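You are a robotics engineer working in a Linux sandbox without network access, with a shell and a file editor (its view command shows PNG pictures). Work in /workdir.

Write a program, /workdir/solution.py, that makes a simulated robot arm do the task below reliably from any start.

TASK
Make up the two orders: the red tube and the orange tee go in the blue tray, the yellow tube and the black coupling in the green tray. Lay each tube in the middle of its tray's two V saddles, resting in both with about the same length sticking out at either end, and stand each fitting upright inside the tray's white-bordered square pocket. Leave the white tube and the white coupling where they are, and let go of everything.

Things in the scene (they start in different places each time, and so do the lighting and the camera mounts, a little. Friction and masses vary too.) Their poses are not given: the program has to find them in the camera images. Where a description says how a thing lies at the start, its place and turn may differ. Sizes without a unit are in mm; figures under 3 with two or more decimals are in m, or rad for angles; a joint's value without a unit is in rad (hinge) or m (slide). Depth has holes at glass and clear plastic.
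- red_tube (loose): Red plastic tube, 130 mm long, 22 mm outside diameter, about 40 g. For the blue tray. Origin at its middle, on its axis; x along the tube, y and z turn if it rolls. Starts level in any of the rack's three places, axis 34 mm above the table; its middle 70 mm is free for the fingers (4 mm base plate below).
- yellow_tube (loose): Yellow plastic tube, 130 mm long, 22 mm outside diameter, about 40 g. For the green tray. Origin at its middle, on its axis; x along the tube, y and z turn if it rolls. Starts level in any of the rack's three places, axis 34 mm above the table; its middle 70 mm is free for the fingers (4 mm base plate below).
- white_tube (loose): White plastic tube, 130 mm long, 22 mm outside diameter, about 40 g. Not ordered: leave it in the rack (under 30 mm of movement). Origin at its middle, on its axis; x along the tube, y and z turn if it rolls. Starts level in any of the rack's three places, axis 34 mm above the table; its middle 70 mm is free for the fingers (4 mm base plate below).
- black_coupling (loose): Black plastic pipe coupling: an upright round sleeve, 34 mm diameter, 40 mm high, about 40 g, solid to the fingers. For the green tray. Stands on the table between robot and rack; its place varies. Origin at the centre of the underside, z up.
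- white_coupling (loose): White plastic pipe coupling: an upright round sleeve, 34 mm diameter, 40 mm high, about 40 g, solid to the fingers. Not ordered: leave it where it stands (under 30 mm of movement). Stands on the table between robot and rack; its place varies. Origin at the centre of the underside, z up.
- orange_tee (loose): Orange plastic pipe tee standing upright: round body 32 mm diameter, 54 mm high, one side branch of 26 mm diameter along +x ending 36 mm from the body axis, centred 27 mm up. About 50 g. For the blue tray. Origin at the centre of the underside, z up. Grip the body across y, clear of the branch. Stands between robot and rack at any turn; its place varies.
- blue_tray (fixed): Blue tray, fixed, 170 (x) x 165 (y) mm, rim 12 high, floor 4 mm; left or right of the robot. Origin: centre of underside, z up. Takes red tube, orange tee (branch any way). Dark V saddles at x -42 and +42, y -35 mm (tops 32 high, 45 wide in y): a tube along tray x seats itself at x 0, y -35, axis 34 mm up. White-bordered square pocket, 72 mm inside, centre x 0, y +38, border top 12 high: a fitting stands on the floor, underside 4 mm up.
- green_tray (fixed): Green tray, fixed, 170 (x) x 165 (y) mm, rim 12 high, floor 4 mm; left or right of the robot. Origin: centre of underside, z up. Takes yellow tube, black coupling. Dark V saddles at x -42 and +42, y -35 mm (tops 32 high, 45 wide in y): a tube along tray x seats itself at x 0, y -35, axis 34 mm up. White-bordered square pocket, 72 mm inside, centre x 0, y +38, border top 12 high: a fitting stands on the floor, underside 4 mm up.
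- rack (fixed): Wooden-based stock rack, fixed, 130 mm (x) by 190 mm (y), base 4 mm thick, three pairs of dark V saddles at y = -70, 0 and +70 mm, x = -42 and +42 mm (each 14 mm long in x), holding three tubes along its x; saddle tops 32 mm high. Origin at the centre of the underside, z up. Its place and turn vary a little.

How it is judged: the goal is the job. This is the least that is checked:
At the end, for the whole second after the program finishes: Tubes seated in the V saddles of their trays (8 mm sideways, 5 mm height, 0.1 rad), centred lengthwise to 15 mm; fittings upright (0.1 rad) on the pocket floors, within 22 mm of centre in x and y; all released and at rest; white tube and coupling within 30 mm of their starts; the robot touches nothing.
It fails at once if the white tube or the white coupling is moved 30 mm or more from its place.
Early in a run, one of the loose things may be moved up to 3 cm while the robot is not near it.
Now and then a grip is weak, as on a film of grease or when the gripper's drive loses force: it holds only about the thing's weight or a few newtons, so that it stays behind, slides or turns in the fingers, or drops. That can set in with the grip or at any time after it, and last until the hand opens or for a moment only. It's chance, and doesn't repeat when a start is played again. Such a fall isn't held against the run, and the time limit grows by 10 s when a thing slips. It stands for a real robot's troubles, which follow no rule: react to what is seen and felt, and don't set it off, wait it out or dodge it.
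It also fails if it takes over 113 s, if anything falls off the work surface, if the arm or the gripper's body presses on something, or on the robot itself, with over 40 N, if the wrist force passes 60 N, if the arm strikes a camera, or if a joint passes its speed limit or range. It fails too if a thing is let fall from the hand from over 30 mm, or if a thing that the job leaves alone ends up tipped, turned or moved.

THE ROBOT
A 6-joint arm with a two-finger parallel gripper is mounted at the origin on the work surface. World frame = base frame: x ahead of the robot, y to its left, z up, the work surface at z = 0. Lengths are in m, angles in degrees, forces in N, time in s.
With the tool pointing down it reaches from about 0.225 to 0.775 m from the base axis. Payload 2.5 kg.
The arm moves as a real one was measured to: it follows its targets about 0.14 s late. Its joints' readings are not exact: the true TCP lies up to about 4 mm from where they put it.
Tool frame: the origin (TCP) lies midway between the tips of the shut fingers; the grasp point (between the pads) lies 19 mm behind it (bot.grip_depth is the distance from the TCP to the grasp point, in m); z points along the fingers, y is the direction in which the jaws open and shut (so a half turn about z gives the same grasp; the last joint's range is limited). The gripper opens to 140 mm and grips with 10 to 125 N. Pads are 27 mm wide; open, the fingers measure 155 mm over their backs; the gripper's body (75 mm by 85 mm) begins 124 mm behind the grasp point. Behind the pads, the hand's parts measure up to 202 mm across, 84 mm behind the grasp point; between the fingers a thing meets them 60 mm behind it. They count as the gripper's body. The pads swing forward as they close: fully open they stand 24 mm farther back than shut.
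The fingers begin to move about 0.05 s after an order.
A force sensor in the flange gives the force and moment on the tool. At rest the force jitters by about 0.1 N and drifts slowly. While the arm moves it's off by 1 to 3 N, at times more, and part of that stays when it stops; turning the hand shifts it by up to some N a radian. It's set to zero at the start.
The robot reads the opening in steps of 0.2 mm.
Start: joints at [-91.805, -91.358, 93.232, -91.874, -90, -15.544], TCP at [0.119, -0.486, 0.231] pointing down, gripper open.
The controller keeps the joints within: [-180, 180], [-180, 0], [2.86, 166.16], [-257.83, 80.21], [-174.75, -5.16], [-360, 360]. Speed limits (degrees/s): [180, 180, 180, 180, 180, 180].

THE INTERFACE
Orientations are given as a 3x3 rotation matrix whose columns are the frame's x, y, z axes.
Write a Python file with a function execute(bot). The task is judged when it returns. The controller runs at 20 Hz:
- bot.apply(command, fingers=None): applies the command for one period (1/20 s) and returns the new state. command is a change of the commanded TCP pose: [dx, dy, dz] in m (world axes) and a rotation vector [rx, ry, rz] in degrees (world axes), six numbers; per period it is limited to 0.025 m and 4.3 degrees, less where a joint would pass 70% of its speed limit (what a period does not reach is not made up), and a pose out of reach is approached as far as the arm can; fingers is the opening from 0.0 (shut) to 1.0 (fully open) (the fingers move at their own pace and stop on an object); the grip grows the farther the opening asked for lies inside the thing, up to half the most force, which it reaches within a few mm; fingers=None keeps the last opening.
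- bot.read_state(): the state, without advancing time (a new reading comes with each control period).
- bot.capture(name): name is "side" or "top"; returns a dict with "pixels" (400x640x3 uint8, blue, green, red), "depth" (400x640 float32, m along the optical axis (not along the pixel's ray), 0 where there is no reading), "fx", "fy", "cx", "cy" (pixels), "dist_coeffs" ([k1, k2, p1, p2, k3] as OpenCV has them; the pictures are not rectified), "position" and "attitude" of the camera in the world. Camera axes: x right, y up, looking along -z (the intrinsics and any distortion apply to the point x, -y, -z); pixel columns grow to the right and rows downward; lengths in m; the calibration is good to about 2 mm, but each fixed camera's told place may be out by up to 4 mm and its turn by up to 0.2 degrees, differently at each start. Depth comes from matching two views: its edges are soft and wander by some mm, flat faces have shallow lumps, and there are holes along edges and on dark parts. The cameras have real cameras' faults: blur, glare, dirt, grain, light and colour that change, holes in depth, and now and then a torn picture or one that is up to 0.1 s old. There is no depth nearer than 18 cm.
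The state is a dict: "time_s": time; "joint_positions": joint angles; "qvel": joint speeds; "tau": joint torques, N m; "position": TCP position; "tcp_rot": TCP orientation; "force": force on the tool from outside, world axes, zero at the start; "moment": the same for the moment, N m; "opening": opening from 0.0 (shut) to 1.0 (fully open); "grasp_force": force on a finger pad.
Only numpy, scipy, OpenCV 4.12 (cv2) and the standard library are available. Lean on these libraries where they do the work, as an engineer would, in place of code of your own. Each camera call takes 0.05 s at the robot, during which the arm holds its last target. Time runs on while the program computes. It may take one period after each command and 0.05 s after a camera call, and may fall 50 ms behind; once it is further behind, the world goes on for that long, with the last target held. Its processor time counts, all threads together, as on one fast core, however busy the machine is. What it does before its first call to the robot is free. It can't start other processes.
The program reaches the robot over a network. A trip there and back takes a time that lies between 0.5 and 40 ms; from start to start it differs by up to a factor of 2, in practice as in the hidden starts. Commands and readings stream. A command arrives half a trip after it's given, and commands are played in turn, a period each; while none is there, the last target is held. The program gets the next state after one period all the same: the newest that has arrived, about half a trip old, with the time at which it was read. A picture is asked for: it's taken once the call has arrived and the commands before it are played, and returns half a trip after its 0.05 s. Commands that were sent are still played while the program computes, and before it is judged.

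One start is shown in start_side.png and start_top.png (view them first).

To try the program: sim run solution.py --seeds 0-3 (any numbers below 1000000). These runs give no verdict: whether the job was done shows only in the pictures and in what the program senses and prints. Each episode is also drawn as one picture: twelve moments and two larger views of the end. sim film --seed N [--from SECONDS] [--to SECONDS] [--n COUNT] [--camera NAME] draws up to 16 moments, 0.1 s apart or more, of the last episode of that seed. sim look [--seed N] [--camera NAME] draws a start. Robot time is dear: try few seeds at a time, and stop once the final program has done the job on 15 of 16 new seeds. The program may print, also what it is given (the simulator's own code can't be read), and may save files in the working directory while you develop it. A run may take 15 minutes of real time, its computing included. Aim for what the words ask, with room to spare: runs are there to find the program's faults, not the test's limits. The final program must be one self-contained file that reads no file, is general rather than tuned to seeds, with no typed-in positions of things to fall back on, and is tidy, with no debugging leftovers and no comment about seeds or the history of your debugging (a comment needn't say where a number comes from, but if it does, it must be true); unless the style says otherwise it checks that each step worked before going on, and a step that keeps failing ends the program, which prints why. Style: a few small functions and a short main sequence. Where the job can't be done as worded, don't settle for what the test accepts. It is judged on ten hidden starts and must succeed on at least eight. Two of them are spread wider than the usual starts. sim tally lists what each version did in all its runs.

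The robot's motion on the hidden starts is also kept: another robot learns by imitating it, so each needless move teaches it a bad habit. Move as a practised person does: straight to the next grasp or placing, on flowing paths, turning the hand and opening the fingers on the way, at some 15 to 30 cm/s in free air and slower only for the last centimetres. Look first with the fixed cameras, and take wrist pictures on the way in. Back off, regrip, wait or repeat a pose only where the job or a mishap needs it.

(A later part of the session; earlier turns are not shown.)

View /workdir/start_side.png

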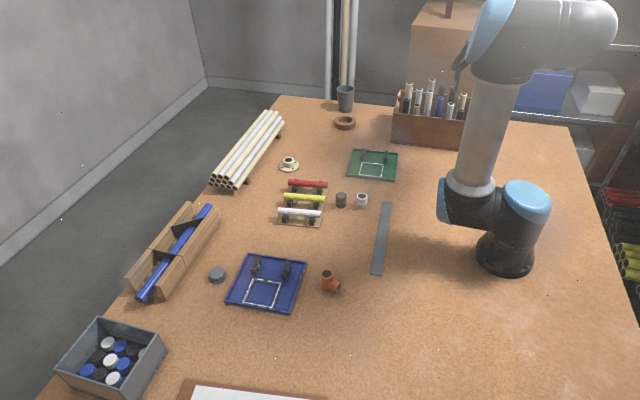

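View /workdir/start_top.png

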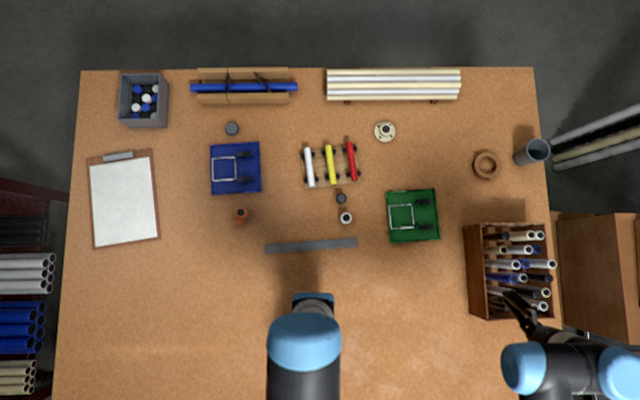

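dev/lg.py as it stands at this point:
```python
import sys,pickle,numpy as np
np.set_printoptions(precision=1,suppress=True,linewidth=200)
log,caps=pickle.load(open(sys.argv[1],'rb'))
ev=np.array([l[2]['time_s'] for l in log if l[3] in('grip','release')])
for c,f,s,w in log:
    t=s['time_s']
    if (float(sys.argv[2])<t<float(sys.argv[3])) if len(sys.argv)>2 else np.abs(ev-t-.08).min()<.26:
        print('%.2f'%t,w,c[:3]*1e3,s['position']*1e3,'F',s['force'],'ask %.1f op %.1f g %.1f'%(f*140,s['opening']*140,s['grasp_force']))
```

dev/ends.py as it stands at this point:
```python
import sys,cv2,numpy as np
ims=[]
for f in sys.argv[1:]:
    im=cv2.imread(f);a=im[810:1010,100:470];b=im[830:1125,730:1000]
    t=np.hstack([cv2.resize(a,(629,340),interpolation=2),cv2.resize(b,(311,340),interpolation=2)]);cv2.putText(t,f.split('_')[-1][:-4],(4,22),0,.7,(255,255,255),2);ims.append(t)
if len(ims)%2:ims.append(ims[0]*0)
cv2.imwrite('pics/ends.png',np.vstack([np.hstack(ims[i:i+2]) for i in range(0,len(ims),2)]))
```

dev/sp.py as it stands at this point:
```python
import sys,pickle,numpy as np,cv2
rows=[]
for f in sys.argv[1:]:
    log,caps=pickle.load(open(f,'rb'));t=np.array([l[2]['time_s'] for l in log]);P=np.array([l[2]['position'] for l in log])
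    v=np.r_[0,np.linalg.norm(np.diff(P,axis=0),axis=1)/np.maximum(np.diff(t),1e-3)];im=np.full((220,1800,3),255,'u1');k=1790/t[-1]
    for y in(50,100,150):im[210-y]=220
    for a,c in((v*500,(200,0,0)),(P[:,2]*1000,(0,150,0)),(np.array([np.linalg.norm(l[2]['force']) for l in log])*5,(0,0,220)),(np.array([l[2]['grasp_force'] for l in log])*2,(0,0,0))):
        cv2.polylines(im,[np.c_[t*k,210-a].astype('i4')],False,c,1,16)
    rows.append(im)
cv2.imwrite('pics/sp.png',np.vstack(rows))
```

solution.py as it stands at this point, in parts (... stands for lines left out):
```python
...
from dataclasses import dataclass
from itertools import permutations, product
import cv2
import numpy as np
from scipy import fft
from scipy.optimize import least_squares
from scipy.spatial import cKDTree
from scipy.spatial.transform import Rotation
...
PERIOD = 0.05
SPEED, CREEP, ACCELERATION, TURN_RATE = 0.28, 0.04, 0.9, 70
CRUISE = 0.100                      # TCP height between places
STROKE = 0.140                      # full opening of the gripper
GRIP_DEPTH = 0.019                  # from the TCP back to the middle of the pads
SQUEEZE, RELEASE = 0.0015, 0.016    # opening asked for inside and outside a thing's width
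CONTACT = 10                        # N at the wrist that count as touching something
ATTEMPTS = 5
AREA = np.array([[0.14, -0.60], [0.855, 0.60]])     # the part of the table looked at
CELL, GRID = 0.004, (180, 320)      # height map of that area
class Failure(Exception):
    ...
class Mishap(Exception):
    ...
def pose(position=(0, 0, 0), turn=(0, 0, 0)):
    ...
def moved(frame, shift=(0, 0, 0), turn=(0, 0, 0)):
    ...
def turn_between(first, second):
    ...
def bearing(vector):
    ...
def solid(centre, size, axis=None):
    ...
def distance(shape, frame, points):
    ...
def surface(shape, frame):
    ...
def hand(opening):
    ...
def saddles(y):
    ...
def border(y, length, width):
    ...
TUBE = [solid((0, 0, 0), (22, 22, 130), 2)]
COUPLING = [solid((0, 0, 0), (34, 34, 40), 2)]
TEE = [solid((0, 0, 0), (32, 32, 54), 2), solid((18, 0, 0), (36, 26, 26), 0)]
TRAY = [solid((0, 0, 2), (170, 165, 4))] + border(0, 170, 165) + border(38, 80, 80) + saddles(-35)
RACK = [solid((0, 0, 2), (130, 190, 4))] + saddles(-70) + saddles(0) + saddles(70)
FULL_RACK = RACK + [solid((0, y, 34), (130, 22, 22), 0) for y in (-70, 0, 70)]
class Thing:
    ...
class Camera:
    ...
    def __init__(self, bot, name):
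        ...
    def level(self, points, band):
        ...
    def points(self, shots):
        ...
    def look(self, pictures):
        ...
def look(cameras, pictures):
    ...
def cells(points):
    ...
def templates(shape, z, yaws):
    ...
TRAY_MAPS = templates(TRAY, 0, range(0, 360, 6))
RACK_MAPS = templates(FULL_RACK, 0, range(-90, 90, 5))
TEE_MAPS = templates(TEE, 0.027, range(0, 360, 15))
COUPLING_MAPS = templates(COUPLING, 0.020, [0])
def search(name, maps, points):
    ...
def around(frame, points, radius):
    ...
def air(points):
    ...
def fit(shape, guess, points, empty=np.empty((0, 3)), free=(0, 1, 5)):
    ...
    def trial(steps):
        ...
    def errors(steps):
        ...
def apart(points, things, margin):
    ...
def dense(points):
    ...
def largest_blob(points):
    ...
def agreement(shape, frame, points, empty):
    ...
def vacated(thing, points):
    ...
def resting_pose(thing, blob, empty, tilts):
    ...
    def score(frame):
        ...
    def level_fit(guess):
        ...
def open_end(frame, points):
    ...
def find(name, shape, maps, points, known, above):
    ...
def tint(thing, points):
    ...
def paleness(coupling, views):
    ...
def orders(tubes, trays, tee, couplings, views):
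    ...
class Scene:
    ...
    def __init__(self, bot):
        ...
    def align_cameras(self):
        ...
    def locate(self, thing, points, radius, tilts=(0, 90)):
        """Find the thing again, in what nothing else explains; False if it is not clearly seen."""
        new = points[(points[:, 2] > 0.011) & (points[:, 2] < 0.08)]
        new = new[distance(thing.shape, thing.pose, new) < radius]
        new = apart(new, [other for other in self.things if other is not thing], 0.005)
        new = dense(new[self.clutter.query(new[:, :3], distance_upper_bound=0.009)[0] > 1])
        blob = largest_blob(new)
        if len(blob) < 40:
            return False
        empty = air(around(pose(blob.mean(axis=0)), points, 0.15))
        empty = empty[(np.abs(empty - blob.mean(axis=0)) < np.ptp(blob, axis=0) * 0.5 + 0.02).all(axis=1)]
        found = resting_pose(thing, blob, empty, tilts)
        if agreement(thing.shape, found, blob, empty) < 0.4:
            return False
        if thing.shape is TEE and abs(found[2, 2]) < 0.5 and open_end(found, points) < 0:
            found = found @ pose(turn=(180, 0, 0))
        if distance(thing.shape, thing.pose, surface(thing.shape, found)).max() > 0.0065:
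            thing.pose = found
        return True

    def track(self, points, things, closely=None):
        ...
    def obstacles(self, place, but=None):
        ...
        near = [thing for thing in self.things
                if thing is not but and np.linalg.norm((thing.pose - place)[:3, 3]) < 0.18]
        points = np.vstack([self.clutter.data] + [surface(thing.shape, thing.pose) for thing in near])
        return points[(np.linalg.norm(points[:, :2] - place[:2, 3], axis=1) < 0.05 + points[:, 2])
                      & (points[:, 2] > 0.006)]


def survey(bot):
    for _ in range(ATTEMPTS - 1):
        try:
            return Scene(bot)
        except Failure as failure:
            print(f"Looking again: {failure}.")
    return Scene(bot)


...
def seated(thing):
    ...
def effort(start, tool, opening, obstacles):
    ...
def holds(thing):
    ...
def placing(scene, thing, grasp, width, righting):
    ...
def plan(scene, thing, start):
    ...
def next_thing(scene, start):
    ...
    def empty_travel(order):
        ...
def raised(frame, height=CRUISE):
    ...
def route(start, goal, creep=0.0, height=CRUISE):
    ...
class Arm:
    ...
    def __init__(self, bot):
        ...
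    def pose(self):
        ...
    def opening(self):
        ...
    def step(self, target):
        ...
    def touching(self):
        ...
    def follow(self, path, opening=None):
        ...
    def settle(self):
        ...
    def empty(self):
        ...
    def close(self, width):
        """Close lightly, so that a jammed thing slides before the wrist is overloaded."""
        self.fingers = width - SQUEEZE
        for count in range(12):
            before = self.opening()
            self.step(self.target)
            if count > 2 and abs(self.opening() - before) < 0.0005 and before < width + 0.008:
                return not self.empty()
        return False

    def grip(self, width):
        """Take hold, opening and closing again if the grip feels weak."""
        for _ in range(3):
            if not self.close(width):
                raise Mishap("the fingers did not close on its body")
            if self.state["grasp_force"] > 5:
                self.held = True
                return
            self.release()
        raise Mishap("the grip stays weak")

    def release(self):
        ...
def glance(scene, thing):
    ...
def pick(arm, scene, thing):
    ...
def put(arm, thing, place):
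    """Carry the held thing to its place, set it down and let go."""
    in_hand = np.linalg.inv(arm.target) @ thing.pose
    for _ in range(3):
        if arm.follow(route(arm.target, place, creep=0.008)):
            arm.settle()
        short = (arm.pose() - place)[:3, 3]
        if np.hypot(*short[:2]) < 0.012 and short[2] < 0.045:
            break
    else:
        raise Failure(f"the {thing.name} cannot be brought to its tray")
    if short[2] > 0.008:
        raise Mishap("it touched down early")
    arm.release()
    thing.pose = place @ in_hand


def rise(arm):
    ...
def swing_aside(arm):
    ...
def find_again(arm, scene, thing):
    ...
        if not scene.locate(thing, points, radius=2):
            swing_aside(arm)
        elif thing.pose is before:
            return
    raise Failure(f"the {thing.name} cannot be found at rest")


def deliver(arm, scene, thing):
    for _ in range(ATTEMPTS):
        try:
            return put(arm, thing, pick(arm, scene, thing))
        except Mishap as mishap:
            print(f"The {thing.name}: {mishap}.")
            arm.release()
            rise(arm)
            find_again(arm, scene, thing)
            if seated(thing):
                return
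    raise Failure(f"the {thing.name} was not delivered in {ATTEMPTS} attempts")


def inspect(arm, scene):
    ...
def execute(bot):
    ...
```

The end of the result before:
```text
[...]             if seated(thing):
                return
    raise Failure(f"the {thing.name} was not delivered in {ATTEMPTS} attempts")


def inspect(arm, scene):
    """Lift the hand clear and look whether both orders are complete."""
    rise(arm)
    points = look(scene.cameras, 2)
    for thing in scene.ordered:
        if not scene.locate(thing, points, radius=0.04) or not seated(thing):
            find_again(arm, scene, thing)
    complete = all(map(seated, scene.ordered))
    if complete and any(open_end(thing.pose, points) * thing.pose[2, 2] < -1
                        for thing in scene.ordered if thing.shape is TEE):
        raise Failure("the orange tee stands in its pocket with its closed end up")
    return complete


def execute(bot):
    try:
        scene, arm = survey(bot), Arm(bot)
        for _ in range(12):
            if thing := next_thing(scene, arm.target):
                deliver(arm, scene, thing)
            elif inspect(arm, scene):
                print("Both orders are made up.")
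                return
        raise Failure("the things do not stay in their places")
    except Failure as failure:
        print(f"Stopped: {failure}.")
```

```bash
cd /workdir; python3 - <<'E'
s=open('solution.py').read()
def rep(a,b):
    global s
    assert a in s,a
    s=s.replace(a,b)
rep("        self.fingers = width - SQUEEZE\n","        self.held, self.fingers = True, width - SQUEEZE\n")
rep("                self.held = True\n                return\n","                return\n")
rep("            arm.release()\n            rise(arm)\n","            if arm.held:\n                arm.release()\n            rise(arm)\n")
rep('''        empty = air(around(pose(blob.mean(axis=0)), points, 0.15))
        empty = empty[(np.abs(empty - blob.mean(axis=0)) < np.ptp(blob, axis=0) * 0.5 + 0.02).all(axis=1)]
''','''        empty = air(around(pose(blob.mean(axis=0)), points, 0.15))
        low, high = blob.min(axis=0) - 0.02, blob.max(axis=0) + 0.02
        empty = empty[((empty > low) & (empty < high)).all(axis=1)]
''')
rep('''def survey(bot):
''','''def survey(bot):
    """The scene at the start, with fresh pictures if something is not recognised."""
''')
rep('''def deliver(arm, scene, thing):
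''','''def deliver(arm, scene, thing):
    """Bring one thing to its seat, finding it again after each mishap."""
''')
open('solution.py','w').write(s)
E
sim run dev/wrap.py --seeds 30-37 | grep -v drawn
```

```text
seed 30: ran (23.64 s, 0.61 s of it while the program computed)
  peaks (forces smoothed over 0.04 s; joint_speed as a share of its limit): {'wrist_N': 20.8, 'joint_speed': 0.53}
  printed:
    2.8 shifted black coupling [-19.5  20.9   0.7] [ 0.  0. 10.]
    Both orders are made up.
    /workdir/data/r16603117.pkl
    weak [19.8 19.8 19.9]
      red tube [ 1.2 -0.   1.7] 0.2;  yellow tube [ 1.2 -0.4  4.5] 1.4;  orange tee [-2.8 -0.8 -0.5] 0.0;  black coupling [ 1.8 -2.   0.4] 0.0;
seed 31: ran (22.02 s, 0.49 s of it while the program computed)
  peaks (forces smoothed over 0.04 s; joint_speed as a share of its limit): {'wrist_N': 16.67, 'joint_speed': 0.3}
  printed:
    2.7 shifted black coupling [11.7 15.4 -0.6] [ 0.  0. 10.]
    Both orders are made up.
    /workdir/data/r16600882.pkl
      red tube [ 0.5 -0.2  0.5] 1.9;  yellow tube [ 1.7  0.5 -0.3] 0.2;  orange tee [ 0.1  2.  -1.5] 0.0;  black coupling [-0.3 -3.5 -0.1] 0.0;
seed 32: ran (22.31 s, 0.47 s of it while the program computed)
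  peaks (forces smoothed over 0.04 s; joint_speed as a share of its limit): {'wrist_N': 17.91, 'joint_speed': 0.54}
  printed:
    2.7 shifted orange tee [ -9.1 -26.4   0.7] [ 0.  0. 10.]
    Both orders are made up.
    /workdir/data/r16598736.pkl
      red tube [2.1 1.5 2.5] 4.7;  yellow tube [ 1.4 -0.1 -0.1] 1.2;  orange tee [ 1.5  0.4 -0.9] 0.0;  black coupling [-0.1 -1.4 -0.8] 0.0;
seed 33: ran (22.62 s, 0.59 s of it while the program computed)
  peaks (forces smoothed over 0.04 s; joint_speed as a share of its limit): {'wrist_N': 22.97, 'joint_speed': 0.5}
  printed:
    2.2 shifted orange tee [ 8.  14.5 -0.4] [ 0.  0. 10.]
    16.5 shifted black coupling [3.7 6.1 1.1] [ 0.  0. 10.]
    Both orders are made up.
    /workdir/data/r16598590.pkl
      red tube [ 2.  -2.3  0.5] 0.8;  yellow tube [ 1.5 -0.2 -0.4] 1.0;  orange tee [-4.6 -2.9 -0.8] 0.0;  black coupling [-2.1 -2.4 -0.1] 0.0;
seed 34: ran (22.31 s, 0.47 s of it while the program computed)
  peaks (forces smoothed over 0.04 s; joint_speed as a share of its limit): {'wrist_N': 17.5, 'joint_speed': 0.39}
  printed:
    2.5 shifted orange tee [-12.6  12.8   0. ] [ 0.  0. 10.]
    Both orders are made up.
    /workdir/data/r16634790.pkl
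      red tube [ 1.2  0.1 -0.5] 1.5;  yellow tube [ 1.9 -0.7  1.5] 0.1;  orange tee [-1.3 -3.5 -0.2] 0.0;  black coupling [-3.8 -1.2  1.3] 0.0;
seed 35: ran (23.17 s, 0.47 s of it while the program computed)
  peaks (forces smoothed over 0.04 s; joint_speed as a share of its limit): {'wrist_N': 21.42, 'joint_speed': 0.31}
  printed:
    7.1 shifted black coupling [-19.1  23.6   0.4] [ 0.  0. 10.]
    16.4 shifted red tube [-1.9 -2.5 -0.3] [9.9 1.5 0. ]
    Both orders are made up.
    /workdir/data/r16635804.pkl
    weak [18.8 18.9]
      red tube [ 2.2  1.5 -0.4] 2.4;  yellow tube [1.6 0.2 0.5] 0.0;  orange tee [ 0.4 -0.5 -0.7] 0.0;  black coupling [ 1.6 -4.  -0.8] 0.0;
seed 36: ran (21.94 s, 0.54 s of it while the program computed)
  peaks (forces smoothed over 0.04 s; joint_speed as a share of its limit): {'wrist_N': 15.69, 'joint_speed': 0.54}
  printed:
    Both orders are made up.
    /workdir/data/r16633606.pkl
      red tube [1.2 0.3 1.8] 0.6;  yellow tube [ 0.4 -0.6 -0.7] 1.6;  orange tee [ 1.4 -2.4 -0.5] 0.0;  black coupling [-1.6  1.5 -1.4] 0.0;
seed 37: ran (21.8 s, 0.47 s of it while the program computed)
  peaks (forces smoothed over 0.04 s; joint_speed as a share of its limit): {'wrist_N': 27.92, 'joint_speed': 0.48}
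  printed:
    6.2 shifted black coupling [-13.8  -9.1  -0.8] [ 0.  0. 10.]
    Both orders are made up.
    /workdir/data/r16634804.pkl
      red tube [ 2.1 -1.3  1.9] 1.1;  yellow tube [ 1.3  0.2 -0.6] 1.0;  orange tee [ 0.5 -0.3 -1.8] 0.0;  black coupling [ 1.5 -1.  -1.8] 0.0;
8 run
```

```bash
cd /workdir; python3 dev/lg.py data/r16603117.pkl 19.6 20.1; echo; python3 dev/lg.py data/r16603117.pkl 20.6 22.2|head -24; echo; python3 dev/lg.py data/r16635804.pkl 18.6 19.1; python3 dev/ends.py $(ls -t pics/film_* | head -8 | sort -t_ -k3); python3 dev/sp.py data/r16603117.pkl data/r16600882.pkl data/r16598590.pkl data/r16635804.pkl data/r16634804.pkl
```

View /workdir/pics/ends.png

View /workdir/pics/sp.png

```text
19.64 follow [ -0.4 -14.    0. ] [ 639.8 -205.8  100. ] F [-0.8 -0.7 -1.7] ask 20.5 op 21.1 g 15.8
19.69 follow [ -0.4 -14.    0. ] [ 639.4 -219.8  100. ] F [-0.1 -0.  -1. ] ask 20.5 op 21.1 g 15.8
19.74 follow [ -0.4 -14.    0. ] [ 639.  -233.8  100. ] F [ 0.2 -0.5 -1.2] ask 20.5 op 21.1 g 15.8
19.79 follow [ -0.4 -14.    0. ] [ 638.6 -247.8  100. ] F [ 0.2 -0.7 -1. ] ask 20.5 op 21.7 g 5.4
19.84 follow [ -0.4 -14.   -0.7] [ 638.1 -261.8  100. ] F [-0.5 -1.  -0.7] ask 20.5 op 21.7 g 3.7
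19.89 follow [ -0.4 -13.8  -2.4] [ 637.7 -275.8  100. ] F [-0.1 -1.2 -0.3] ask 20.5 op 21.7 g 3.4
19.94 follow [ -0.4 -13.   -5.1] [ 637.3 -289.8   99.7] F [-1.3 -1.2 -0.1] ask 20.5 op 21.1 g 15.2
19.99 follow [ -0.3 -10.2  -8.1] [ 637.  -303.7   98.6] F [-1.9 -2.   1.1] ask 20.5 op 21.1 g 15.3
20.04 follow [ -0.2  -6.3 -10.1] [ 636.6 -317.2   95.9] F [-1.2 -2.4  2.3] ask 20.5 op 21.1 g 15.3
20.09 follow [ -0.1  -2.9 -10.4] [ 636.2 -329.5   90.9] F [-1.8 -2.   2.4] ask 20.5 op 21.1 g 15.3

20.64 settle [0. 0. 0.] [ 634.9 -354.4   20.8] F [-0.6 -1.1 -0.2] ask 20.5 op 21.1 g 15.3
20.69 settle [0. 0. 0.] [ 634.8 -354.4   18.7] F [-2.2  0.   3.6] ask 20.5 op 21.1 g 15.6
20.74 settle [0. 0. 0.] [ 635.  -354.3   18. ] F [-6.7  4.8 17.1] ask 20.5 op 21.1 g 16.8
20.79 release [0. 0. 0.] [ 635.1 -354.3   17.8] F [-6.9  6.2 17.4] ask 37.1 op 21.1 g 16.8
20.84 release [0. 0. 0.] [ 635.2 -354.3   17.7] F [ 0.7 -2.8  1.9] ask 37.1 op 23.4 g 0.0
20.89 release [0. 0. 0.] [ 635.  -354.4   16.7] F [-0.3 -1.1 -0.2] ask 37.1 op 34.8 g 0.0
20.94 follow [0.  0.  2.2] [ 634.9 -354.4   16.2] F [-0.  -1.4 -0.2] ask 37.1 op 37.0 g 0.0
20.99 follow [0.  0.  4.5] [ 634.8 -354.4   16.2] F [-0.3 -1.3 -0.5] ask 37.1 op 37.2 g 0.0
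21.04 follow [0.  0.  6.7] [ 634.8 -354.4   16.9] F [-0.4 -0.5 -0.9] ask 37.1 op 37.2 g 0.0
21.09 follow [0. 0. 9.] [ 634.7 -354.3   19.2] F [-0.7 -1.6 -1.1] ask 37.1 op 37.2 g 0.0
21.14 follow [ 0.   0.  11.2] [ 634.7 -354.3   23.4] F [-0.7 -1.2 -1.5] ask 37.1 op 37.2 g 0.0
21.19 follow [ 0.   0.  10.8] [ 634.7 -354.3   29.6] F [-1.4 -1.7 -2.6] ask 37.1 op 37.2 g 0.0
21.24 follow [0.  0.  9.6] [ 634.7 -354.3   37.9] F [-1.  -1.3  0. ] ask 37.1 op 37.2 g 0.0
21.29 follow [0.  0.  8.4] [ 634.9 -354.5   47.6] F [-1.  -2.2 -0.3] ask 37.1 op 37.2 g 0.0
21.34 follow [0.  0.  7.2] [ 635.  -354.6   57.5] F [-0.9 -1.4  0.4] ask 37.1 op 37.2 g 0.0
21.39 follow [0. 0. 6.] [ 635.1 -354.6   67. ] F [-1.1 -1.5  0.9] ask 37.1 op 37.2 g 0.0
21.44 follow [0.  0.  4.7] [ 635.1 -354.7   75.5] F [-0.  -1.2 -0.3] ask 37.1 op 37.2 g 0.0
21.49 follow [0.  0.  3.4] [ 635.2 -354.7   82.9] F [-0.7 -1.  -0.7] ask 37.1 op 37.2 g 0.0
21.54 follow [0. 0. 0.] [ 635.1 -354.7   89.1] F [-1.3 -1.2 -0. ] ask 37.1 op 37.2 g 0.0
21.59 settle [0. 0. 0.] [ 635.1 -354.7   94.1] F [-0.2 -0.6  0.2] ask 37.1 op 37.2 g 0.0
21.64 settle [0. 0. 0.] [ 635.2 -354.7   97.2] F [-0.5 -1.2 -0.2] ask 37.1 op 37.2 g 0.0
21.69 settle [0. 0. 0.] [ 635.1 -354.6   98.8] F [-0.4 -1.5  0.2] ask 37.1 op 37.2 g 0.0

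18.64 follow [ -7.5 -11.8   0. ] [558.4 -54.3 100.1] F [ 0.8  1.7 -1.3] ask 20.5 op 21.1 g 16.8
18.69 follow [ -7.5 -11.8   0. ] [550.9 -66.1 100.1] F [ 2.   2.3 -0.3] ask 20.5 op 21.1 g 16.8
18.74 follow [ -7.5 -11.8   0. ] [543.4 -77.9 100.1] F [ 1.9  1.9 -0.6] ask 20.5 op 21.1 g 15.9
18.79 follow [ -7.5 -11.8   0. ] [535.8 -89.7 100.1] F [ 1.   0.1 -0.2] ask 20.5 op 21.1 g 15.9
18.84 follow [ -7.5 -11.8   0. ] [ 528.3 -101.5  100.1] F [1.3 1.  0.2] ask 20.5 op 21.7 g 4.6
18.89 follow [ -7.5 -11.8   0. ] [ 520.8 -113.3  100.1] F [1.9 1.4 0.5] ask 20.5 op 21.7 g 3.0
18.94 follow [ -7.5 -11.8   0. ] [ 513.3 -125.   100. ] F [1.9 1.2 0.8] ask 20.5 op 21.1 g 13.8
18.99 follow [ -7.5 -11.8   0. ] [ 505.7 -136.8  100. ] F [ 1.7  1.8 -0.6] ask 20.5 op 21.1 g 14.9
19.04 follow [ -7.5 -11.8   0. ] [ 498.2 -148.6  100. ] F [ 1.1  1.9 -0.5] ask 20.5 op 21.1 g 14.9
19.09 follow [ -7.5 -11.8   0. ] [ 490.7 -160.4  100. ] F [ 0.5  2.4 -0.1] ask 20.5 op 21.1 g 14.9
```

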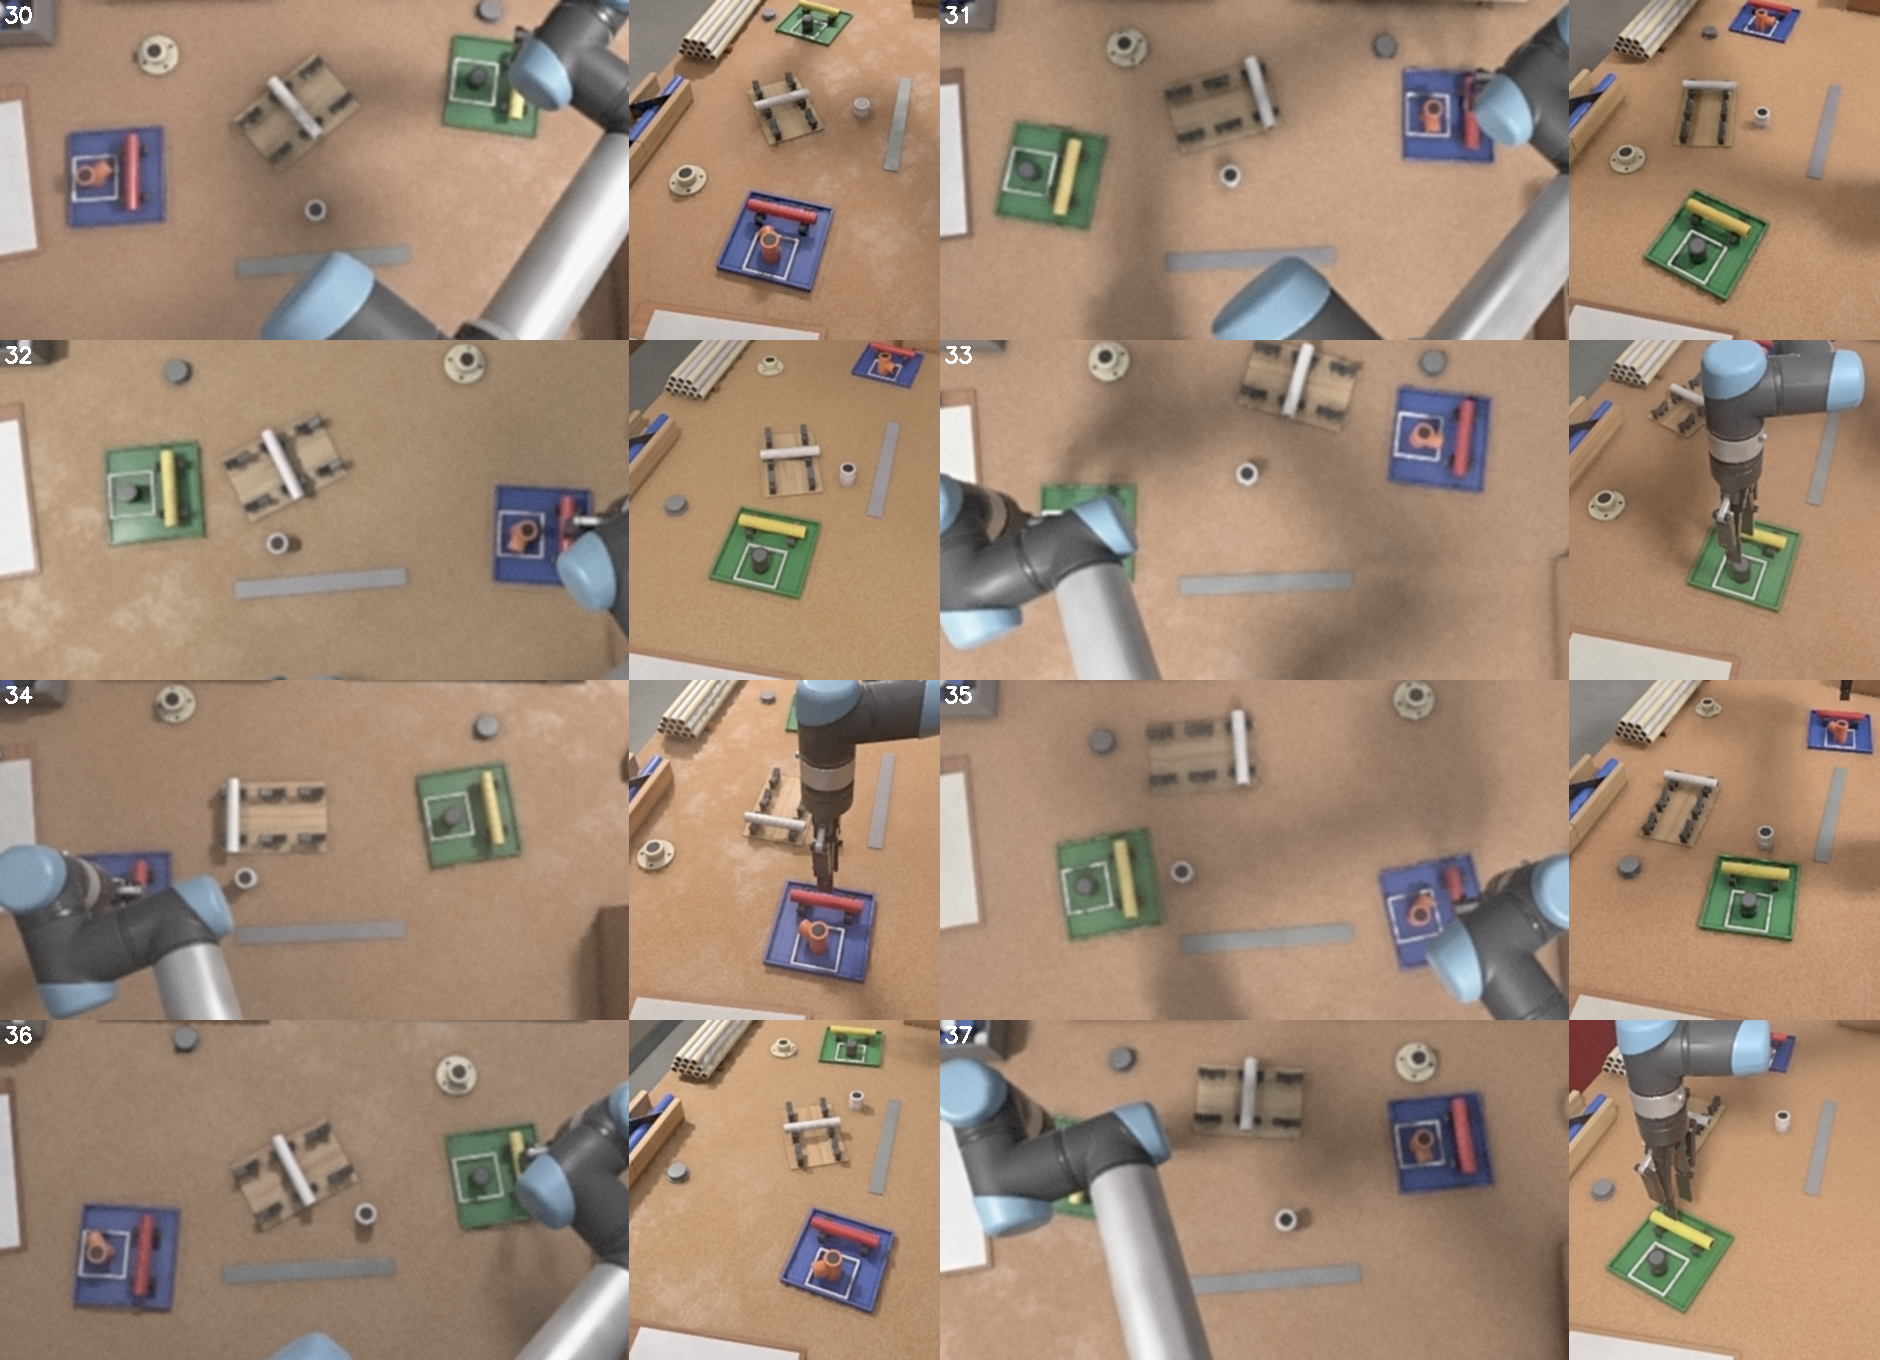

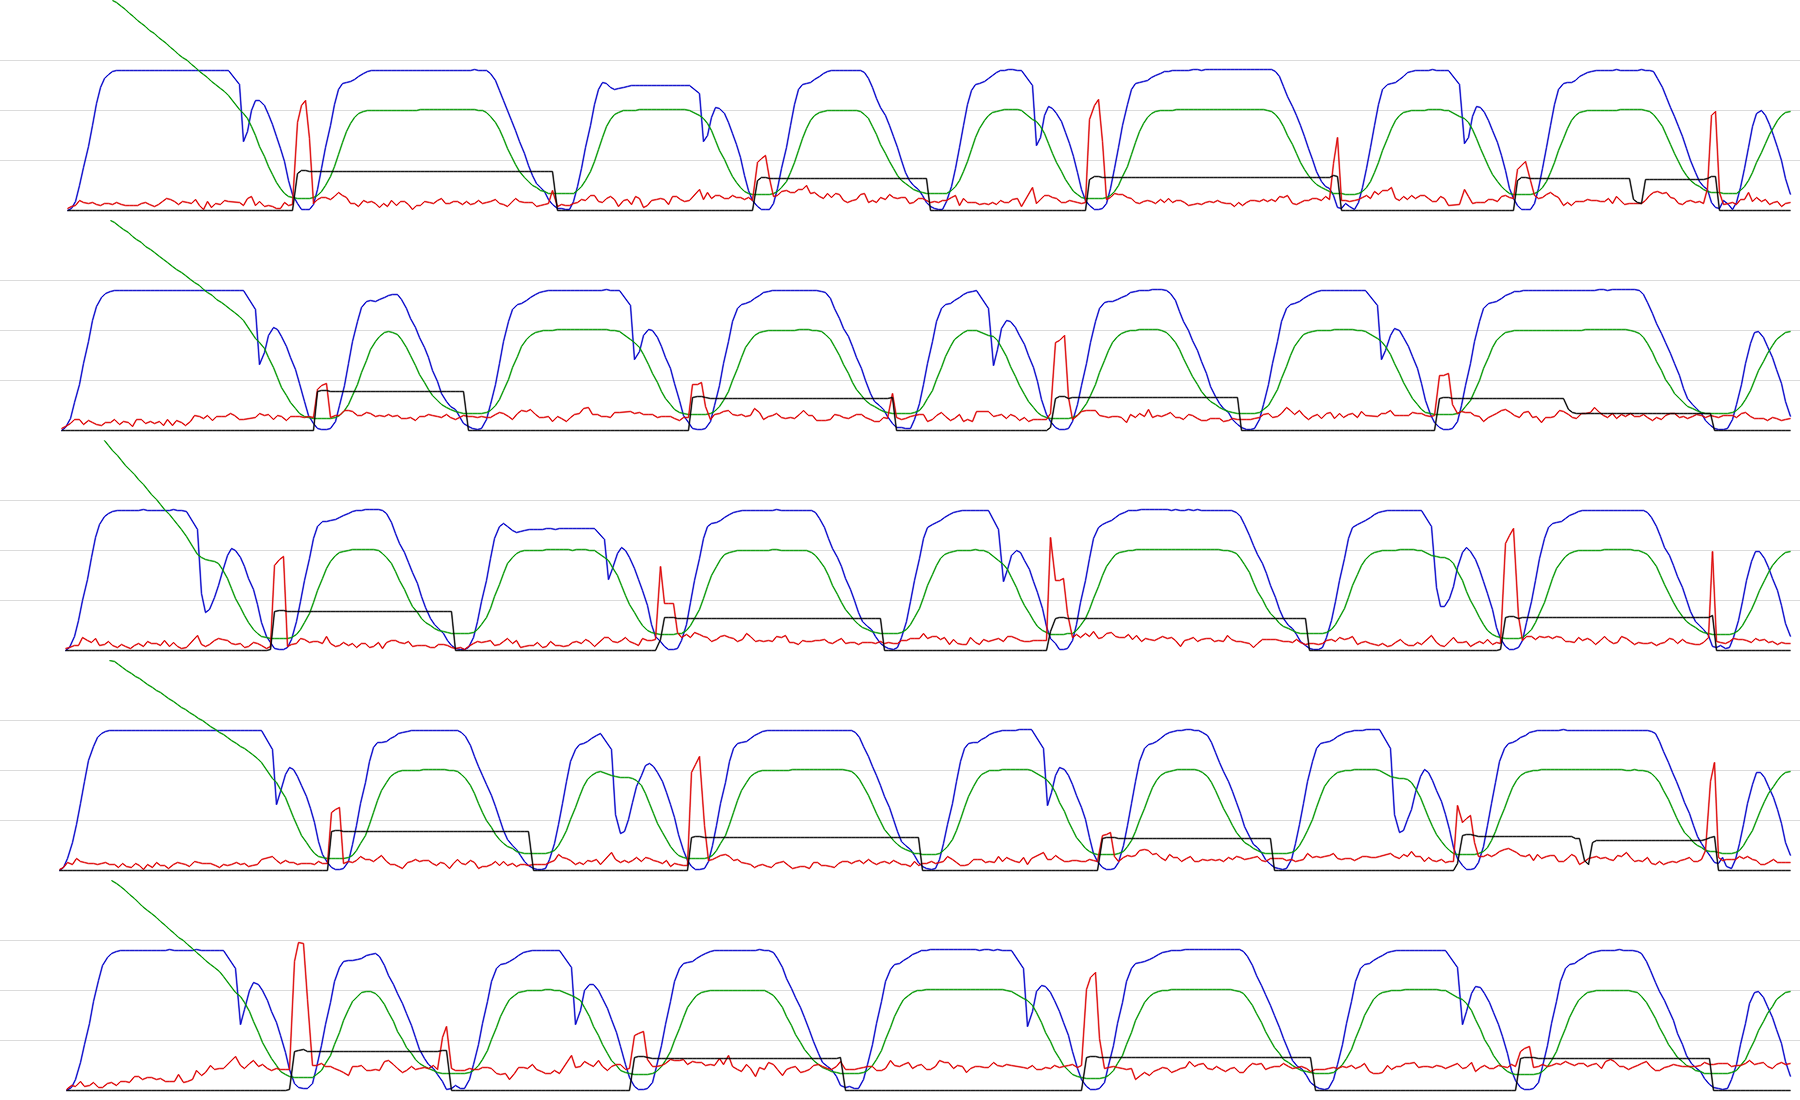

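```bash
cd /workdir; cat > dev/drop.py <<'E'
import sys;sys.path[:0]=['/workdir','/workdir/dev']
import numpy as np, solution as S, wrap
def main(w):
    a0,f0,s0=w.apply,S.find_again,S.swing_aside;st=dict(n=0,k=0,o=0)
    def ap(c,fingers=None):
        st['n']=st['n']+1 if w.last['grasp_force']>5 else 0
        if st['n']==22:
            st['k']+=1
            if st['k'] in(1,3,5,7):st['o']=4
        if st['o']:st['o']-=1;fingers+=4/140
        return a0(c,fingers)
    def fa(arm,sc,t):f0(arm,sc,t);print('%.1f found'%w.last['time_s'],t.name,t.pose[:3,3]*1e3,t.pose[:3,2]*10)
    def sa(arm):print('aside');s0(arm)
    w.apply,S.find_again,S.swing_aside=ap,fa,sa
    try:S.execute(w)
    finally:S.find_again,S.swing_aside=f0,s0
def execute(bot):wrap.execute(bot,main)
E
sim run dev/drop.py --seeds 6-7
```

```text
seed 6: stopped at 22.52 s: the force at the wrist passed 60 N (22.52 s, 0.45 s of it while the program computed)
  peaks (forces smoothed over 0.04 s; joint_speed as a share of its limit): {'wrist_N': 68.5, 'joint_speed': 0.38}
  printed:
    The black coupling: it slipped from the fingers.
    5.6 shifted orange tee [-18.2  -9.5  -0.8] [ 0.  0. 10.]
    5.6 found black coupling [ 615.  -312.1   25.7] [ 9.2  0.1 -4. ]
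    The black coupling: it slipped from the fingers.
    12.2 found black coupling [ 626.  -349.5   21.7] [ 0.  0. 10.]
    The yellow tube: it slipped from the fingers.
    20.9 found yellow tube [ 573.1 -350.9   21.5] [10. -1.  0.]
    21.9 shifted yellow tube [-2.  -4.   0.8] [ 9.7 -2.3  0. ]
    /workdir/data/r16895855.pkl
      red tube [   2.2 -403.8  185.5] 18.5;  yellow tube [13.  46.5  7.7] 0.6;  orange tee [  51.8 -250.4   -5.2] 0.0;  black coupling [-4.7  2.   0.6] 0.0;
seed 7: stopped at 21.21 s: the force at the wrist passed 60 N (21.21 s, 0.39 s of it while the program computed)
  peaks (forces smoothed over 0.04 s; joint_speed as a share of its limit): {'wrist_N': 64.33, 'joint_speed': 0.34}
  printed:
    Traceback (most recent call last):
      File "/workdir/dev/wrap.py", line 19, in execute
        try:(main or S.execute)(w)
            ~~~~~~~~~~~~~~~~~~~^^^
      File "/workdir/dev/drop.py", line 15, in main
        try:S.execute(w)
            ~~~~~~~~~^^^
      File "/workdir/solution.py", line 727, in execute
        deliver(arm, scene, thing)
        ~~~~~~~^^^^^^^^^^^^^^^^^^^
      File "/workdir/solution.py", line 696, in deliver
        return put(arm, thing, pick(arm, scene, thing))
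                               ~~~~^^^^^^^^^^^^^^^^^^^
      File "/workdir/solution.py", line 644, in pick
        if not arm.follow(path, opening) and arm.target[2, 3] > grasp[2, 3] + 0.006:
               ~~~~~~~~~~^^^^^^^^^^^^^^^
      File "/workdir/solution.py", line 580, in follow
        self.step(self.pose())
        ~~~~~~~~~^^^^^^^^^^^^^
      File "/workdir/solution.py", line 563, in step
        self.state, self.target = self.bot.apply(command, self.fingers / STROKE), target
                                  ~~~~~~~~~~~~~~^^^^^^^^^^^^^^^^^^^^^^^^^^^^^^^^
      File "/workdir/dev/drop.py", line 11, in ap
        return a0(c,fingers)
      File "/workdir/dev/wrap.py", line 8, in apply
        s.last=s.b.apply(c,fingers);s.log.append((np.array(c),fingers,s.last,sys._getframe(2).f_code.co_name));return s.last
               ~~~~~~~~~^^^^^^^^^^^
    Over: ended
    
    During handling of the above exception, another exception occurred:
    
    Traceback (most recent call last):
      File "/workdir/dev/drop.py", line 17, in execute
        def execute(bot):wrap.execute(bot,main)
                         ~~~~~~~~~~~~^^^^^^^^^^
      File "/workdir/dev/wrap.py", line 24, in execute
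        P=np.vstack([c.points([f for n,_,f in w.caps[-4:] if n==c.name]) for c in sc[0].cameras])
                     ~~~~~~~~^^^^^^^^^^^^^^^^^^^^^^^^^^^^^^^^^^^^^^^^^^^
      File "/workdir/solution.py", line 155, in points
        good = ((depth > 0) & (depths.max(axis=0) - depth < 0.015)
                               ~~~~~~~~~~^^^^^^^^
    ValueError: zero-size array to reduction operation maximum which has no identity
    The orange tee: it slipped from the fingers.
    5.8 shifted black coupling [24.4  7.5 -0.5] [ 0.  0. 10.]
    5.8 found orange tee [ 378.4 -233.6   17.2] [ 7.4 -6.7  0. ]
    13.9 shifted orange tee [ 12.2  34.8 -23.2] [ 0. -0. 10.]
    The red tube: it slipped from the fingers.
    16.5 found red tube [ 505.4 -345.5   19.3] [ 9.5 -2.7 -1.8]
    /workdir/data/r16893666.pkl
seed 6 drawn, picture: /workdir/pics/film_44_6.png
seed 7 drawn, picture: /workdir/pics/film_44_7.png
2 run
```

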